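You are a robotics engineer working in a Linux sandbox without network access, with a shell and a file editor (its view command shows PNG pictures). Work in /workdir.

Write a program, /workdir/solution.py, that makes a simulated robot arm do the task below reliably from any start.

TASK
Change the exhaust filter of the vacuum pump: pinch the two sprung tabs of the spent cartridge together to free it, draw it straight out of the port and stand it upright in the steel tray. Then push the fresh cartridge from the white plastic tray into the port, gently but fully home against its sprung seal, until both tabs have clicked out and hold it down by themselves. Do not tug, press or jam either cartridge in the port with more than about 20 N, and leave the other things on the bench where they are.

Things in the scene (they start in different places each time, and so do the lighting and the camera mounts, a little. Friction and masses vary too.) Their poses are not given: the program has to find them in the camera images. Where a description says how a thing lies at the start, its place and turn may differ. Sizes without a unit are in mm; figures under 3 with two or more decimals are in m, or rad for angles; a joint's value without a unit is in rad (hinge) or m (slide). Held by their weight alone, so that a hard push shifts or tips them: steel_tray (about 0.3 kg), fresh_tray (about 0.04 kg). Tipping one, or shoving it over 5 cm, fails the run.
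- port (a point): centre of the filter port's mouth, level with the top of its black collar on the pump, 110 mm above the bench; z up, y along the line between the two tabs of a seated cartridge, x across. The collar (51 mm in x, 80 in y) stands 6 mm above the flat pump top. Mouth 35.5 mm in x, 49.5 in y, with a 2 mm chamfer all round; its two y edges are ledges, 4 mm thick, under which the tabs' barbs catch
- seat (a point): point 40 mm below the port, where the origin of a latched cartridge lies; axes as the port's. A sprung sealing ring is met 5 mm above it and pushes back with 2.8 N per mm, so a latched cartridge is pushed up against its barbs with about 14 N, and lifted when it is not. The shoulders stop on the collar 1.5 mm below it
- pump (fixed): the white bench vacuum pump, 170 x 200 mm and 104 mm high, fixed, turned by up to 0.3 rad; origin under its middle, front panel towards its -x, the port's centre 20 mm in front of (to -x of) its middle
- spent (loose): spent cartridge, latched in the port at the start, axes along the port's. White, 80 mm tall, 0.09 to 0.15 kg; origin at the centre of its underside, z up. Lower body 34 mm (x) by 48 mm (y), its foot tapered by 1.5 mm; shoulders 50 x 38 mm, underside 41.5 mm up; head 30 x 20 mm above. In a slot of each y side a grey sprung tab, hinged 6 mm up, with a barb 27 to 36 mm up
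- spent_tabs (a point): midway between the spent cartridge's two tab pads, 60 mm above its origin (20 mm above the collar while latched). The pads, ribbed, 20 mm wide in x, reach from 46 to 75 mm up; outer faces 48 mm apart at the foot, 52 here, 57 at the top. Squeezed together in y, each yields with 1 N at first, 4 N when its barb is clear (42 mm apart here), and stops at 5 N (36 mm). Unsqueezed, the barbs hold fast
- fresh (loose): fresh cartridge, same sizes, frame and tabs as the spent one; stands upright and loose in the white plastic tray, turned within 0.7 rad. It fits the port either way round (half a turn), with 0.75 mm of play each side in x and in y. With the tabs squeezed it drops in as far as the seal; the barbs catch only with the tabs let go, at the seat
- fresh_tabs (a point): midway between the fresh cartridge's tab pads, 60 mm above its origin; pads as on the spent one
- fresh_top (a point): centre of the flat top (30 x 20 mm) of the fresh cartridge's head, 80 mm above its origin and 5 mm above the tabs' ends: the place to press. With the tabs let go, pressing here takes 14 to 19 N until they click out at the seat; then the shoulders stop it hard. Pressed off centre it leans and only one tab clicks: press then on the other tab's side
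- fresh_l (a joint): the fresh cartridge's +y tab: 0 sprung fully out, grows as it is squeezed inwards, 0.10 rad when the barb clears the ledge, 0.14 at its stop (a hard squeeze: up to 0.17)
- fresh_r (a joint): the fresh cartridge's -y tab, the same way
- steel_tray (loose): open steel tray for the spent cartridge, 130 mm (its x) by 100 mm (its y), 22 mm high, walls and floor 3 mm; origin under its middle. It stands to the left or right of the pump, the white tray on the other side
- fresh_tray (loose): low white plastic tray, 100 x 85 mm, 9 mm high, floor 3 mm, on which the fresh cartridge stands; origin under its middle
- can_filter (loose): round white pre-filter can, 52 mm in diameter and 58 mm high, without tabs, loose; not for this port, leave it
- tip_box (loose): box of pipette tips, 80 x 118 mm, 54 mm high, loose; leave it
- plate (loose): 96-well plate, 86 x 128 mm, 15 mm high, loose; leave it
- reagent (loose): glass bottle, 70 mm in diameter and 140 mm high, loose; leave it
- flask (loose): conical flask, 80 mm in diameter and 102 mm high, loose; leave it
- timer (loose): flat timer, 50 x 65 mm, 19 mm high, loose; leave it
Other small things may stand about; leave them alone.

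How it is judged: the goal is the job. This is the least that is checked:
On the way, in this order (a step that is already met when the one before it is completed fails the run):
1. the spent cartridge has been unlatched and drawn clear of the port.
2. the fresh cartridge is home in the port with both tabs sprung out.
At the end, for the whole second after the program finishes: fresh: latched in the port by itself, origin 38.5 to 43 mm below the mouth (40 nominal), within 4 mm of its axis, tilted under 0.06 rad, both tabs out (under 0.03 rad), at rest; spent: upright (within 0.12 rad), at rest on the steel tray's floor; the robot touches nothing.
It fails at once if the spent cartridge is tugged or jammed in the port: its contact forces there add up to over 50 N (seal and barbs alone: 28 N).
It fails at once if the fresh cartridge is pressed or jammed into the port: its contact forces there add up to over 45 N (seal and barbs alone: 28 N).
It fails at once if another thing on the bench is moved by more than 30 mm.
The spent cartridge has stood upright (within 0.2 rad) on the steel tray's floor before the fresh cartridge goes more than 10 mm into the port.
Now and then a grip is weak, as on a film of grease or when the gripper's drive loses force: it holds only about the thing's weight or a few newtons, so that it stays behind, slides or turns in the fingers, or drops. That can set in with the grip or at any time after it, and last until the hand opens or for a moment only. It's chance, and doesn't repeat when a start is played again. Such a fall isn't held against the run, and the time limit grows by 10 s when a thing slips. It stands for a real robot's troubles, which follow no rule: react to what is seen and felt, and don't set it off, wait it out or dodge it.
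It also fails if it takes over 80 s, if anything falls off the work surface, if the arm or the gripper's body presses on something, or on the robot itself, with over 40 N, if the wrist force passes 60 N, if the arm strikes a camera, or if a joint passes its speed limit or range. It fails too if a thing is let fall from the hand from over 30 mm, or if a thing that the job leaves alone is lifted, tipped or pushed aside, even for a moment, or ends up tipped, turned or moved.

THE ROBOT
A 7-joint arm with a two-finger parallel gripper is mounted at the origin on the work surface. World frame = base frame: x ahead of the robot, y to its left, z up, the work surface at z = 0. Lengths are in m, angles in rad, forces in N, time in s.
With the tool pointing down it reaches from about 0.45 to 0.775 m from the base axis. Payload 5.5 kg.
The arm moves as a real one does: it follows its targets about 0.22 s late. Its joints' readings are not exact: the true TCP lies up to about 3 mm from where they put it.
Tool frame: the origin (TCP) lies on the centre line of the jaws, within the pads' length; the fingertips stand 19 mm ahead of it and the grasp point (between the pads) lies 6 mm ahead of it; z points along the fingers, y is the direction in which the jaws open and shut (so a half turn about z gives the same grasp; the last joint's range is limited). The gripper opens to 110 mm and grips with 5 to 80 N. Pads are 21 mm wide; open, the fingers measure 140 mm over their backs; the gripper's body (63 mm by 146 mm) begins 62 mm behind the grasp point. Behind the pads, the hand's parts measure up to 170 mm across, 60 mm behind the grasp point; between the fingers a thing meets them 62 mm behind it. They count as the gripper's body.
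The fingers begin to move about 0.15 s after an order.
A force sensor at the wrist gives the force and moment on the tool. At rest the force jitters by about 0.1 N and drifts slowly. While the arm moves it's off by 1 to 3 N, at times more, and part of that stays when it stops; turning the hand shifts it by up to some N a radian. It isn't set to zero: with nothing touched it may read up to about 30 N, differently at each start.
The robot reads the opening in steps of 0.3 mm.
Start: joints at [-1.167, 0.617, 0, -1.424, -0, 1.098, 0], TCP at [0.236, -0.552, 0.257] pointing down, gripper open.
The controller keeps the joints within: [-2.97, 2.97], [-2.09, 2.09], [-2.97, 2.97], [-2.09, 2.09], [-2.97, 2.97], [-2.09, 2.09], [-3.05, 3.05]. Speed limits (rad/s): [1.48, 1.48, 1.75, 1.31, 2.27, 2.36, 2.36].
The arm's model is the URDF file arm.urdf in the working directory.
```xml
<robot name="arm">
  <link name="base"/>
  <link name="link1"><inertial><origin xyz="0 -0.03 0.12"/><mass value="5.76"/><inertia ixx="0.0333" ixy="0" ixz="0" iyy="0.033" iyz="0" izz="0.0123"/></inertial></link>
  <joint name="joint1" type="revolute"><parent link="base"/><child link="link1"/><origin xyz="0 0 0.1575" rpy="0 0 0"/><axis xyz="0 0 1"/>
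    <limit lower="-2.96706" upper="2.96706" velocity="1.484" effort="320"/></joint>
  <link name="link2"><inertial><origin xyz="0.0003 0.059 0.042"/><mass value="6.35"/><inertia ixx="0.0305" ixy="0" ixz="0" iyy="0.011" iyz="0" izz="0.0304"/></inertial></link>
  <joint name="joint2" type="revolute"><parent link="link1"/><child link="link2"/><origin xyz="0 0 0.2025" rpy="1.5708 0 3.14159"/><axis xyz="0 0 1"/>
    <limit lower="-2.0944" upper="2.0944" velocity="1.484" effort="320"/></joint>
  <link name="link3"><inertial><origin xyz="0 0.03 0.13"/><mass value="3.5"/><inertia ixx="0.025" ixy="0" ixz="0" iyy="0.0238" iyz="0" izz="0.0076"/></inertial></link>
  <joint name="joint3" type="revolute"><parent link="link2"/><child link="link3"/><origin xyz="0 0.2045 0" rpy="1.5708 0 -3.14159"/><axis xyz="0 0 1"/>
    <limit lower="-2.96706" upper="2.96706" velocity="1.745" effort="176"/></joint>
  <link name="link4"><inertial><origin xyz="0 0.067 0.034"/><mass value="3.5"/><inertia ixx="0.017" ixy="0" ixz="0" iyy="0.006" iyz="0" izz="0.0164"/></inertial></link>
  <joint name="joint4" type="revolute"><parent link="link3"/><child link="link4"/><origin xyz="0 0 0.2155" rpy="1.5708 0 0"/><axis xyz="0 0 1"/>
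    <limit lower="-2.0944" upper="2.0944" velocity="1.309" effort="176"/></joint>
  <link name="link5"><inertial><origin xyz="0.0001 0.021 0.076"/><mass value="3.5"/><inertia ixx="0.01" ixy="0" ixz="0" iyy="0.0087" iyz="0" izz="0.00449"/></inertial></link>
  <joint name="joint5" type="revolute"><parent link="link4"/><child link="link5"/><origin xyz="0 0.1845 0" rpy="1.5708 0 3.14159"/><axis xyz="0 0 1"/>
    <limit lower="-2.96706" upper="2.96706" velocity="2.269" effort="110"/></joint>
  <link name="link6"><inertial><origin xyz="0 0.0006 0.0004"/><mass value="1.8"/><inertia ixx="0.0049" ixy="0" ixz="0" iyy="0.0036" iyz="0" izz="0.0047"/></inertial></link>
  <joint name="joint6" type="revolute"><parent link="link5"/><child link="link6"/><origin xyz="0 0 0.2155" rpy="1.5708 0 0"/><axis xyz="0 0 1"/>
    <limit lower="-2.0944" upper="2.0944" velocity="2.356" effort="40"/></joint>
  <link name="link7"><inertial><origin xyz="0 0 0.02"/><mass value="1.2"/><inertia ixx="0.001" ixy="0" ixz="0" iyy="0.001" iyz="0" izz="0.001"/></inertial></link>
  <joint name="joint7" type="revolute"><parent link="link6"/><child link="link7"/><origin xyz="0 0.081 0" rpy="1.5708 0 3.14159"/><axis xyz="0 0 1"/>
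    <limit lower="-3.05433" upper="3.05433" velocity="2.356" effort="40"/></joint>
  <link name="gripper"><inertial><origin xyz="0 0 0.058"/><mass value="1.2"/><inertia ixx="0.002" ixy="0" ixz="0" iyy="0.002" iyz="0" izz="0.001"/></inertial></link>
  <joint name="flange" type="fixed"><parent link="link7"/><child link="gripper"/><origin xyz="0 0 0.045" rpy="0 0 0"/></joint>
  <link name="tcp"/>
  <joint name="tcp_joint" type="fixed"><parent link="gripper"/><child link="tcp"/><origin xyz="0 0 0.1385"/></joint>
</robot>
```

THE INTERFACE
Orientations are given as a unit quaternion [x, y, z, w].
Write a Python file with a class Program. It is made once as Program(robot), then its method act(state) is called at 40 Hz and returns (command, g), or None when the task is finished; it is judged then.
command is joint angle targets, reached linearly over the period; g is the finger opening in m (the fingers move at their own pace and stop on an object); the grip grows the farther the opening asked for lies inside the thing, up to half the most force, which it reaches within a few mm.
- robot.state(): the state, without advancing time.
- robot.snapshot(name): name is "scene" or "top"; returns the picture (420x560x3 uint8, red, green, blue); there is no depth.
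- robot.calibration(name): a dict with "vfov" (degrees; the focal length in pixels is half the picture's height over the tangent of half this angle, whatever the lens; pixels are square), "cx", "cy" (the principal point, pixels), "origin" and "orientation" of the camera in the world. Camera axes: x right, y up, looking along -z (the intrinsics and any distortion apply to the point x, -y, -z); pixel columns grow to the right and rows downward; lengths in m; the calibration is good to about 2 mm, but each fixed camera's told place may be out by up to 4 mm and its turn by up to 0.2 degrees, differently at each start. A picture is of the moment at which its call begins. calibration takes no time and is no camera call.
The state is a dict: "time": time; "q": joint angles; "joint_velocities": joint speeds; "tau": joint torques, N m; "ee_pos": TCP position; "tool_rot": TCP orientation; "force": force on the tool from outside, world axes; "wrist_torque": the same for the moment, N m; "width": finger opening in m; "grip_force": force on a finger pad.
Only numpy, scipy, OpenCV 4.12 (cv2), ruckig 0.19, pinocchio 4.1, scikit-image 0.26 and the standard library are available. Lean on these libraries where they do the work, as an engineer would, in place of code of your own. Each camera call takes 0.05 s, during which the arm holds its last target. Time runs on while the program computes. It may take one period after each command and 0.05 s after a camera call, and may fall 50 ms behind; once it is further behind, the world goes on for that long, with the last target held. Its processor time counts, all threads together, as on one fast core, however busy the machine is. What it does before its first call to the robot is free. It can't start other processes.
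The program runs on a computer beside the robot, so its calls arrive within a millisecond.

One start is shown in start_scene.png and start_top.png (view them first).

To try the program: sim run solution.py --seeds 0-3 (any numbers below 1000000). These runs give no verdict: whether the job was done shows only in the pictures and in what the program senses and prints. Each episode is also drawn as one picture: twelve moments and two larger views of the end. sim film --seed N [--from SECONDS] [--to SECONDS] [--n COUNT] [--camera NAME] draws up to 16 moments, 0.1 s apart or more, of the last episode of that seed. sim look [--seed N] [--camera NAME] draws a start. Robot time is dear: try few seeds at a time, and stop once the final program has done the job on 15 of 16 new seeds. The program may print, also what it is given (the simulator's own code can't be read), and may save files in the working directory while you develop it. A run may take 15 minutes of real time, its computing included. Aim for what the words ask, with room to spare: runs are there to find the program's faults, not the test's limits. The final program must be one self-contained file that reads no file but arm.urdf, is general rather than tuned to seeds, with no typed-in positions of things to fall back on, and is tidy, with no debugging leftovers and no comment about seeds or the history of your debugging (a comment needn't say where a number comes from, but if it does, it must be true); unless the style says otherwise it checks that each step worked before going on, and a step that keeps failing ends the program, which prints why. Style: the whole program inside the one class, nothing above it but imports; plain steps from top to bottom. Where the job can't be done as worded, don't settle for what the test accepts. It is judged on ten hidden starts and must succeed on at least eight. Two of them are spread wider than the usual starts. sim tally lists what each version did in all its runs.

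View /workdir/start_scene.png

View /workdir/start_top.png

```bash
cd /workdir; ls -la; sim --help; sim run --help; sim look --help; sim film --help; nproc; python -V
```

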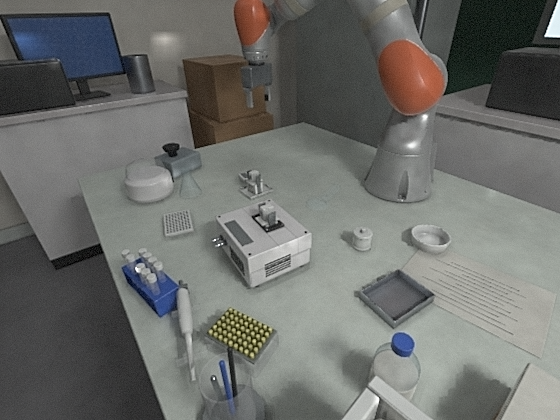

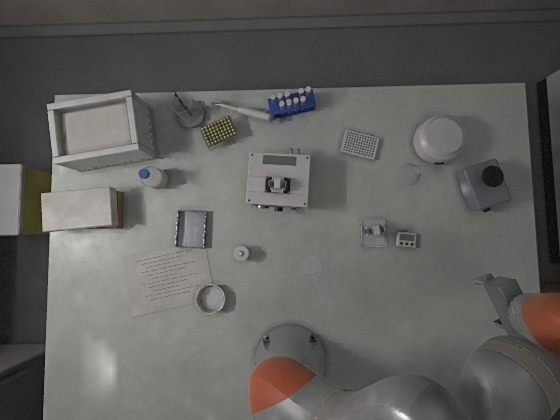

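```text
total 652
drwxr-xr-x  3 agent agent   4096 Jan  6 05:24 .
drwxr-xr-x 23 root  root    4096 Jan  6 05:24 ..
-rw-r--r--  1 agent agent   3287 Jan  1  1970 arm.urdf
drwxr-xr-x  2 agent agent   4096 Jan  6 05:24 pics
-rw-r--r--  1 agent agent 360625 Jan  1  1970 start_scene.png
-rw-r--r--  1 agent agent 285401 Jan  1  1970 start_top.png
usage: sim [-h] {run,look,film,tally} ...

positional arguments:
  {run,look,film,tally}

options:
  -h, --help            show this help message and exit
usage: sim run [-h] [--seeds SEEDS] [--film] program

positional arguments:
  program

options:
  -h, --help     show this help message and exit
  --seeds SEEDS
  --film
usage: sim look [-h] [--seed SEED] [--camera CAMERA]

options:
  -h, --help       show this help message and exit
  --seed SEED
  --camera CAMERA
usage: sim film [-h] [--seed SEED] [--from START] [--to STOP] [--n N]
                [--camera CAMERA]

options:
  -h, --help       show this help message and exit
  --seed SEED
  --from START
  --to STOP
  --n N
  --camera CAMERA
4
Python 3.13.15
```

```bash
cd /workdir; ls pics; cat > probe.py <<'E'
import numpy as np, pickle, time
class Program:
    def __init__(s, robot):
        s.r=robot
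        d={}
        for n in ("scene","top"):
            d[n+"_cal"]=robot.calibration(n)
            d[n]=[robot.snapshot(n) for _ in range(4)]
        d['state']=robot.state()
        print(d['scene_cal'],d['top_cal'],d['state'])
        pickle.dump(d,open("data/s_%d.pkl"%int(time.time()*1000),"wb"))
    def act(s,st): return None
E
mkdir -p data; time sim run probe.py --seeds 0-1; ls data pics; sim look --seed 2; sim tally
```

```text
seed 0: ran (1.7 s)
  peaks (forces smoothed over 0.04 s; joint_speed as a share of its limit): {'wrist_N': 0.03, 'joint_speed': 0.0}
  printed:
    {'vfov': 67.98925880768792, 'cx': 283.12282399463186, 'cy': 209.8531902202907, 'origin': array([0.90779201, 0.60248073, 0.5617981 ]), 'orientation': array([0.14134403, 0.45456983, 0.84194542, 0.25400009])} {'vfov': 60.14408433027695, 'cx': 282.6425462279299, 'cy': 204.65273185834832, 'origin': array([ 0.40244424, -0.00719345,  1.23529228]), 'orientation': array([-0.03440701,  0.03615307,  0.70827556, -0.70416961])} {'time': 0.4, 'q': array([-1.16699345e+00,  6.17297601e-01,  7.41657584e-06, -1.42439468e+00,
            9.70275712e-06,  1.09830657e+00, -2.65598735e-05]), 'joint_velocities': array([ 0.00048691, -0.00018978,  0.00108513, -0.00183712,  0.00019416,
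           -0.00169045, -0.00283568]), 'tau': array([ 3.43562004e-04, -6.01673922e+01, -5.86778647e-01,  2.46712342e+01,
           -6.40312005e-01,  3.85104699e-02,  4.14059354e-03]), 'ee_pos': array([ 0.23575541, -0.55173838,  0.25651356]), 'tool_rot': array([ 5.50933519e-01,  8.34548754e-01, -4.33659684e-04,  6.68608493e-04]), 'force': array([ 2.49370788,  4.37387209, -7.10557465]), 'wrist_torque': array([ 0.1454429 , -0.14865348, -0.04530408]), 'grip_force': 0.0, 'width': 0.11052599999999999}
seed 1: ran (1.7 s)
  peaks (forces smoothed over 0.04 s; joint_speed as a share of its limit): {'wrist_N': 0.03, 'joint_speed': 0.0}
  printed:
    {'vfov': 67.98925880768792, 'cx': 283.12282399463186, 'cy': 209.8531902202907, 'origin': array([0.9097202 , 0.58048277, 0.52533895]), 'orientation': array([0.14979334, 0.45991065, 0.83413241, 0.26507974])} {'vfov': 60.14408433027695, 'cx': 282.6425462279299, 'cy': 204.65273185834832, 'origin': array([0.38741177, 0.00262413, 1.25793967]), 'orientation': array([-0.0387564 ,  0.03838889,  0.71316423, -0.69887124])} {'time': 0.4, 'q': array([-1.16700418e+00,  6.17307347e-01, -6.67942116e-06, -1.42440728e+00,
           -8.14369169e-06,  1.09829285e+00,  1.83414159e-05]), 'joint_velocities': array([ 5.05921297e-04, -1.73219553e-03,  1.46870495e-04, -9.57097919e-04,
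            2.69736355e-03,  4.95778972e-05, -7.63843440e-04]), 'tau': array([-1.82497798e-03, -6.01643349e+01, -5.77370062e-01,  2.46770476e+01,
           -6.34501114e-01,  2.67046135e-02, -2.11929643e-03]), 'ee_pos': array([ 0.23573733, -0.55174285,  0.25650322]), 'tool_rot': array([ 5.50958146e-01,  8.34532500e-01, -4.41313022e-04,  6.58385400e-04]), 'force': array([ 0.74816014, -4.33151259, -1.9180296 ]), 'wrist_torque': array([-0.04203111, -0.00384869,  0.00856365]), 'grip_force': 0.0, 'width': 0.11052599999999999}
2 run
data:
s_1799213184100.pkl
s_1799213184118.pkl

pics:
picture: /workdir/pics/look_1.png
version 1, probe.py: 2 runs, on seeds 0-1; peak wrist force 0 N, highest fall 0 mm, largest shift of a thing to be left alone 0 mm
The program as it stands hasn't run.

real	0m4.006s
user	0m0.025s
sys	0m0.004s
```

```bash
cd /workdir; sim run probe.py --seeds 2-11 >/dev/null; cat > util.py <<'E'
import pickle,glob,numpy as np,cv2
from scipy.spatial.transform import Rotation as Ro
D=[pickle.load(open(f,'rb')) for f in sorted(glob.glob('data/s_*.pkl'))]
def proj(c,P):
    f=210/np.tan(np.radians(c['vfov'])/2)
    p=(np.asarray(P,float)-c['origin'])@Ro.from_quat(c['orientation']).as_matrix()
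    return np.stack([c['cx']+f*p[...,0]/-p[...,2],c['cy']-f*p[...,1]/-p[...,2]],-1)
def save(n,im): cv2.imwrite(n,np.clip(im,0,255).astype(np.uint8)[...,::-1])
E
python -c "
from util import *
for d in D: print(d['scene_cal']['origin'],d['top_cal']['origin'], np.std(np.array(d['top'],float),0,ddof=1).mean())
for n in ('top','scene'):
  ims=[np.mean(d[n],0) for d in D]
  save('m_%s.png'%n,np.vstack([np.hstack(ims[i:i+3]) for i in range(0,12,3)]))
"
```

View /workdir/m_top.png

View /workdir/m_scene.png

```text
[0.9097202  0.58048277 0.52533895] [0.38741177 0.00262413 1.25793967] 1.4595954612744981
[0.90779201 0.60248073 0.5617981 ] [ 0.40244424 -0.00719345  1.23529228] 1.4376191233336872
[0.92774122 0.60702619 0.54955028] [0.39708788 0.0205359  1.26101457] 1.5272478494037263
[0.92631428 0.59113377 0.55068039] [0.41035032 0.00361314 1.26234682] 1.4359096358794181
[0.92409933 0.61682286 0.54860854] [ 0.3880577  -0.0101884   1.26220266] 1.4683056358360613
[0.91316927 0.58901163 0.54850386] [0.39632659 0.01511998 1.24928789] 1.5326358017106954
[0.90898375 0.59499781 0.55462346] [ 0.42437758 -0.01137708  1.25026615] 1.5231893748713405
[0.93994786 0.60050126 0.52377679] [0.41837037 0.012695   1.25213851] 1.6700538485214702
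[0.91656119 0.60842281 0.53546402] [0.39547305 0.00146502 1.26164577] 1.4342437827024035
[0.90257619 0.58364825 0.52402047] [ 0.38471087 -0.00574595  1.24143808] 1.4554343385108843
[0.91097563 0.60557328 0.54644758] [ 0.42302841 -0.00524768  1.26781585] 1.524068752592762
[0.90289312 0.61836413 0.54835623] [ 0.39442559 -0.00482528  1.26767535] 1.4807772949242008
```

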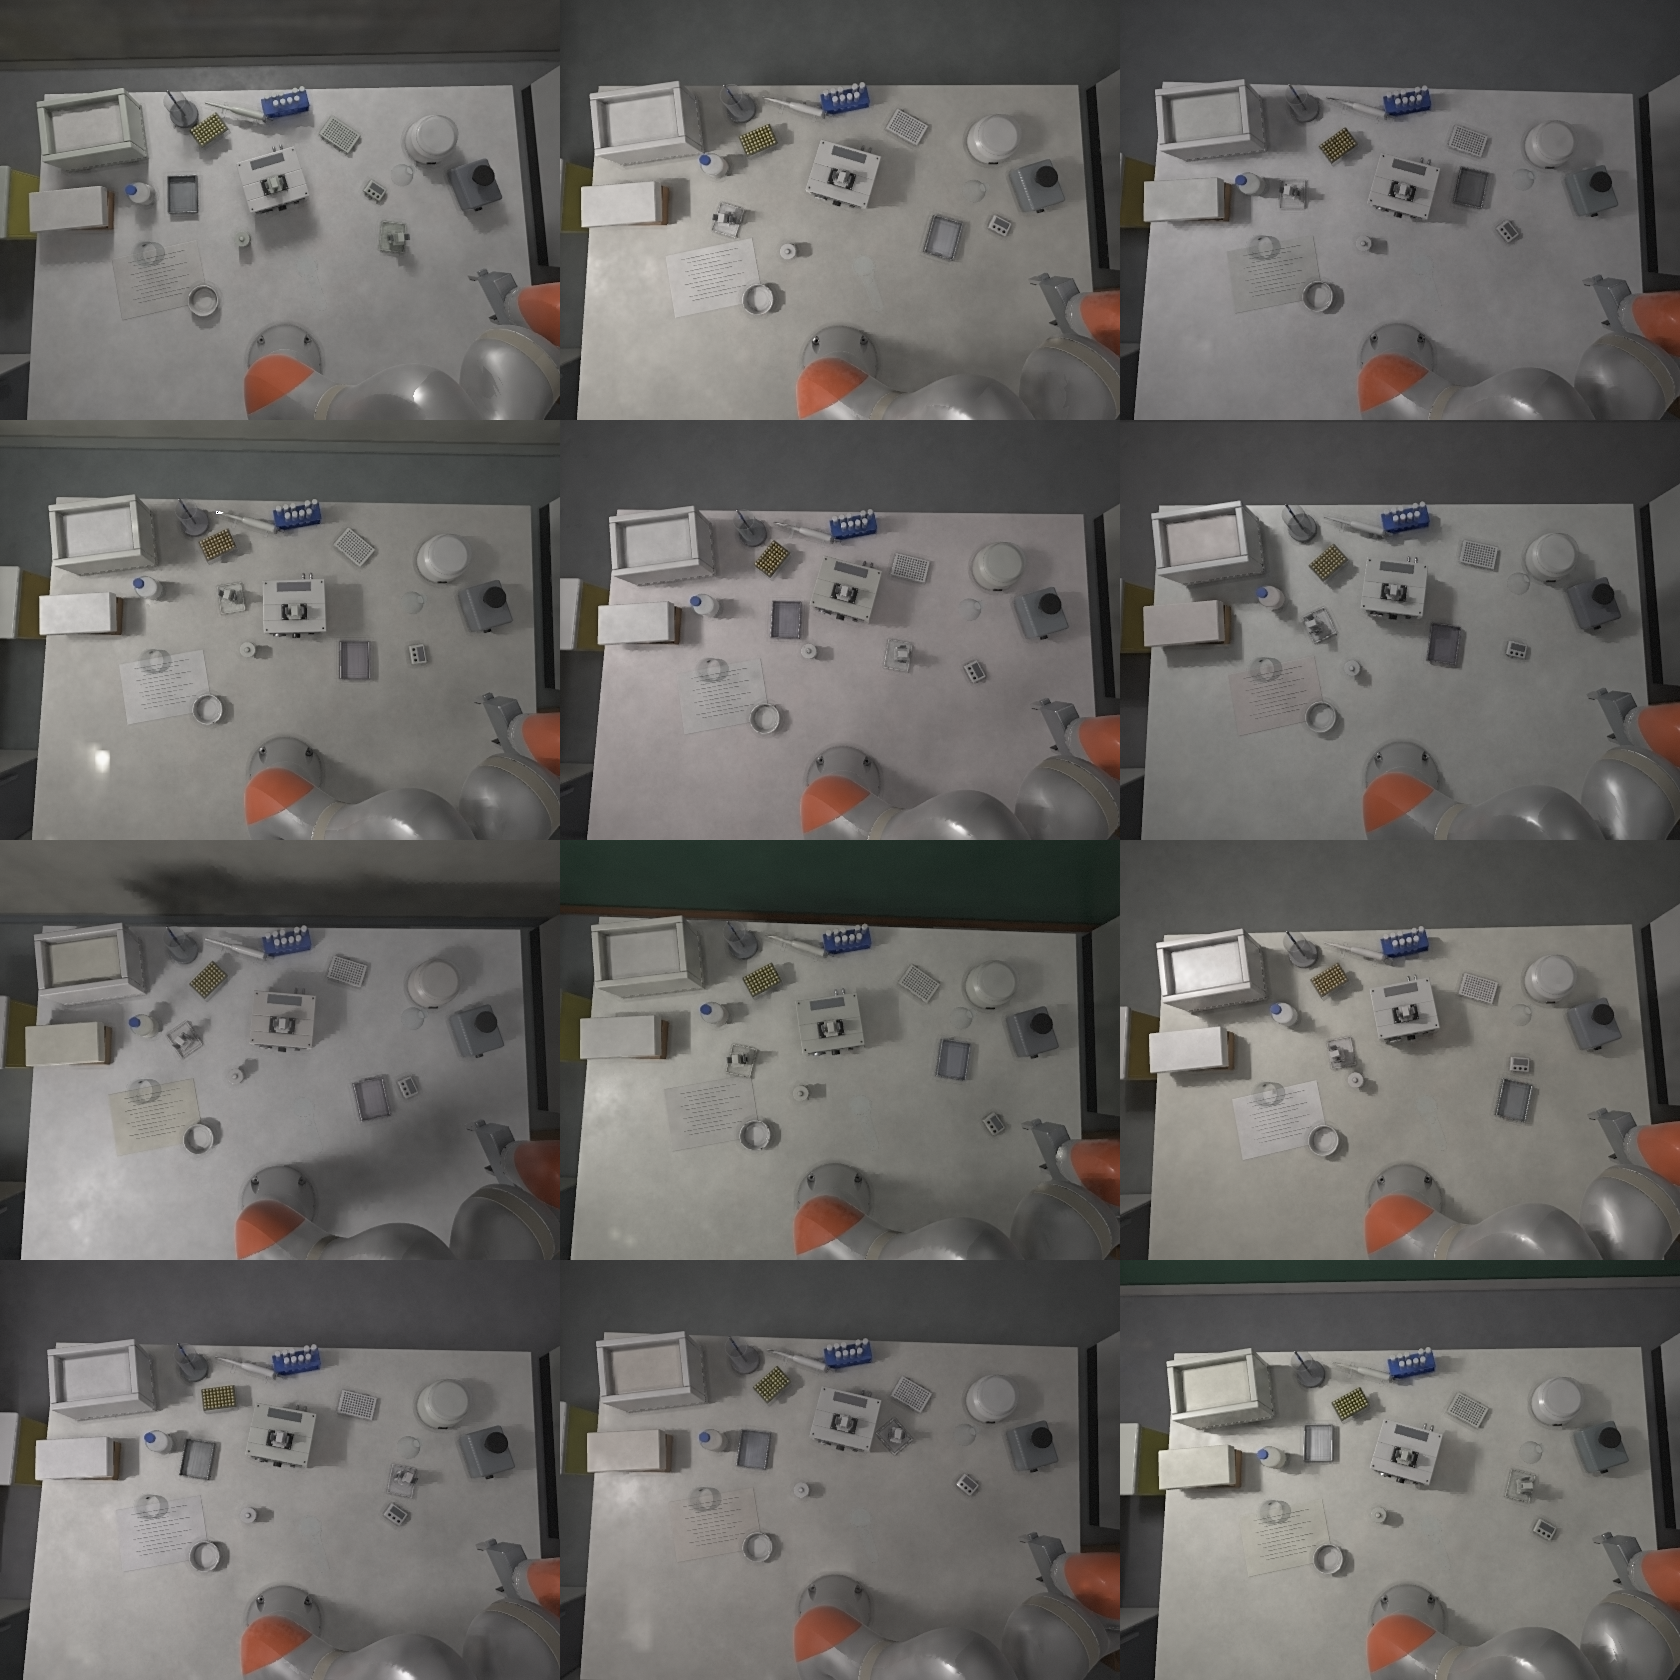

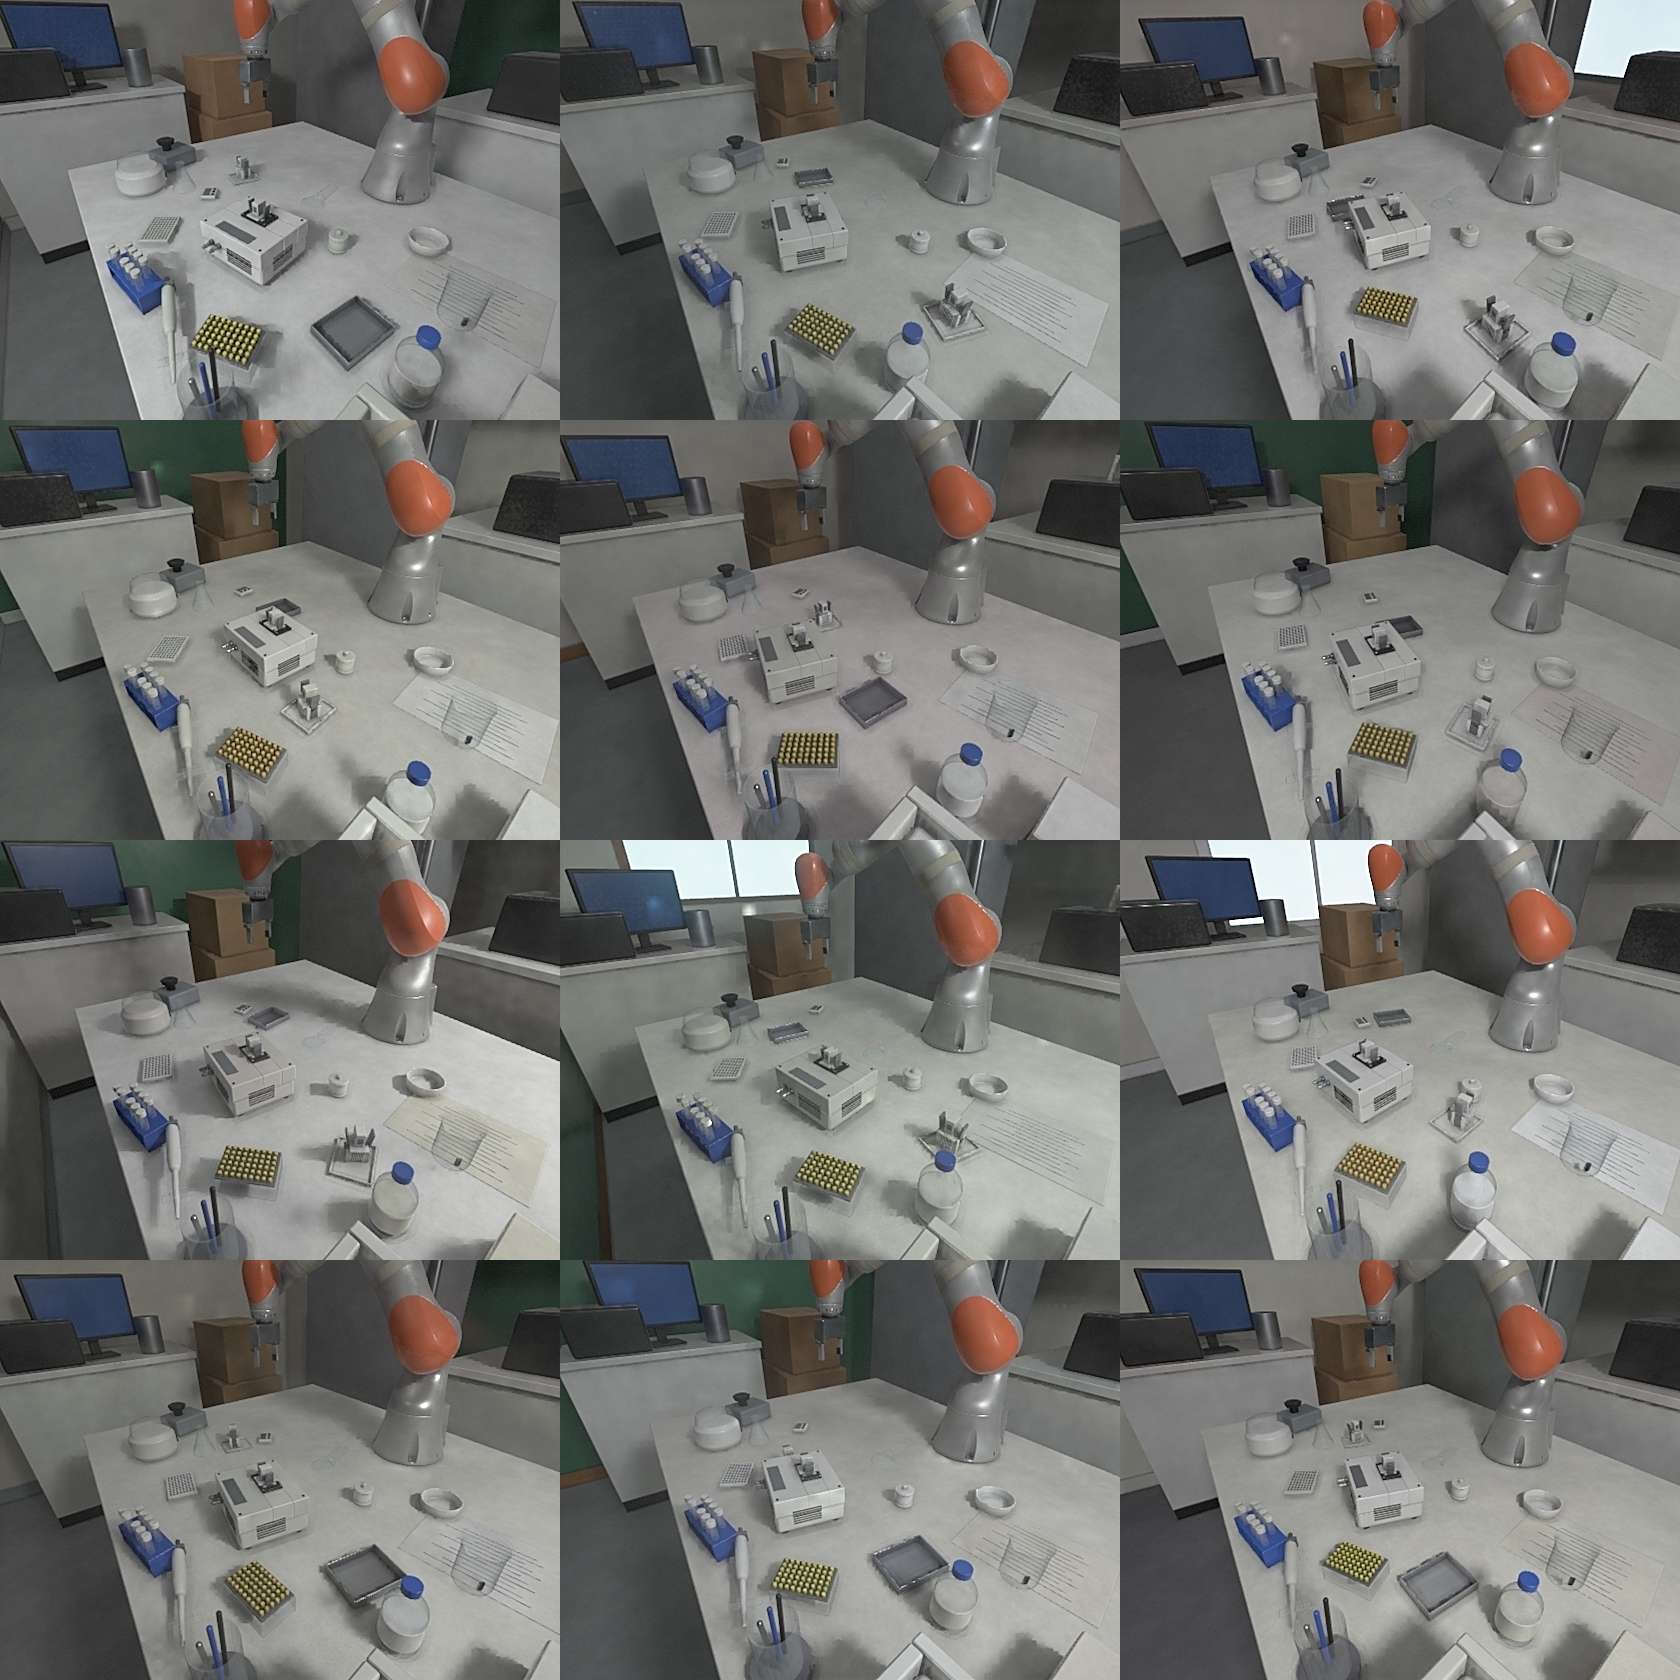

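```bash
cd /workdir; cat >> util.py <<'E'
def unproj(c,uv,z):
    f=210/np.tan(np.radians(c['vfov'])/2)
    d=Ro.from_quat(c['orientation']).as_matrix()@np.array([(uv[0]-c['cx'])/f,-(uv[1]-c['cy'])/f,-1])
    return c['origin']+d*(z-c['origin'][2])/d[2]
FR=[(395,238),(169,218),(173,194),(231,178),(340,234),(200,205),(185,199),(181,220),(221,214),(403,218),(335,175),(403,225)]
ST=[(183,194),(384,237),(351,187),(355,240),(226,199),(325,224),(371,257),(393,218),(395,260),(198,198),(193,189),(200,183)]
PU=[(274,185),(283,177),(283,190),(294,191),(284,173),(274,173),(282,185),(271,189),(285,174),(282,178),(283,163),(284,197)]
def crop(im,uv,r,s):
    M=np.array([[s,0,s*(r-uv[0])],[0,s,s*(r-uv[1])]],float)
    return cv2.warpAffine(im,M,(2*r*s,2*r*s),flags=cv2.INTER_CUBIC)
def grid(L,n): return np.vstack([np.hstack(L[i:i+n]) for i in range(0,len(L),n)])
E
python -c "
from util import *
save('a.png',grid([crop(np.mean(d['top'],0)*1.3,p,25,8) for d,p in zip(D,FR)],4))
save('b.png',grid([crop(np.mean(d['top'],0)*1.3,p,45,5) for d,p in zip(D,PU)],4))
save('c.png',grid([crop(np.mean(d['scene'],0)*1.3,proj(d['scene_cal'],unproj(d['top_cal'],p,.03)),33,6) for d,p in zip(D,FR)],4))
for d,a,b,c in zip(D,FR,ST,PU): print(unproj(d['top_cal'],a,.02).round(3),unproj(d['top_cal'],b,.01).round(3),unproj(d['top_cal'],c,.12).round(3))
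"
```

View /workdir/a.png

View /workdir/b.png

View /workdir/c.png

```text
[ 0.401 -0.377  0.02 ] [0.568 0.347 0.01 ] [0.575 0.028 0.12 ]
[0.481 0.371 0.02 ] [ 0.414 -0.351  0.01 ] [ 0.601 -0.012  0.12 ]
[0.556 0.365 0.02 ] [ 0.594 -0.25   0.01 ] [ 0.563 -0.009  0.12 ]
[0.591 0.198 0.02 ] [ 0.388 -0.233  0.01 ] [ 0.54  -0.018  0.12 ]
[ 0.43  -0.187  0.02 ] [0.547 0.207 0.01 ] [0.619 0.005 0.12 ]
[0.515 0.272 0.02 ] [ 0.445 -0.152  0.01 ] [0.604 0.02  0.12 ]
[0.542 0.321 0.02 ] [ 0.353 -0.314  0.01 ] [ 0.58  -0.009  0.12 ]
[0.459 0.324 0.02 ] [ 0.484 -0.4    0.01 ] [0.56  0.023 0.12 ]
[0.504 0.208 0.02 ] [ 0.331 -0.383  0.01 ] [ 0.618 -0.014  0.12 ]
[ 0.486 -0.391  0.02 ] [0.536 0.306 0.01 ] [0.593 0.018 0.12 ]
[ 0.606 -0.194  0.02 ] [0.545 0.298 0.01 ] [ 0.625 -0.012  0.12 ]
[ 0.449 -0.399  0.02 ] [0.602 0.303 0.01 ] [0.536 0.006 0.12 ]
```

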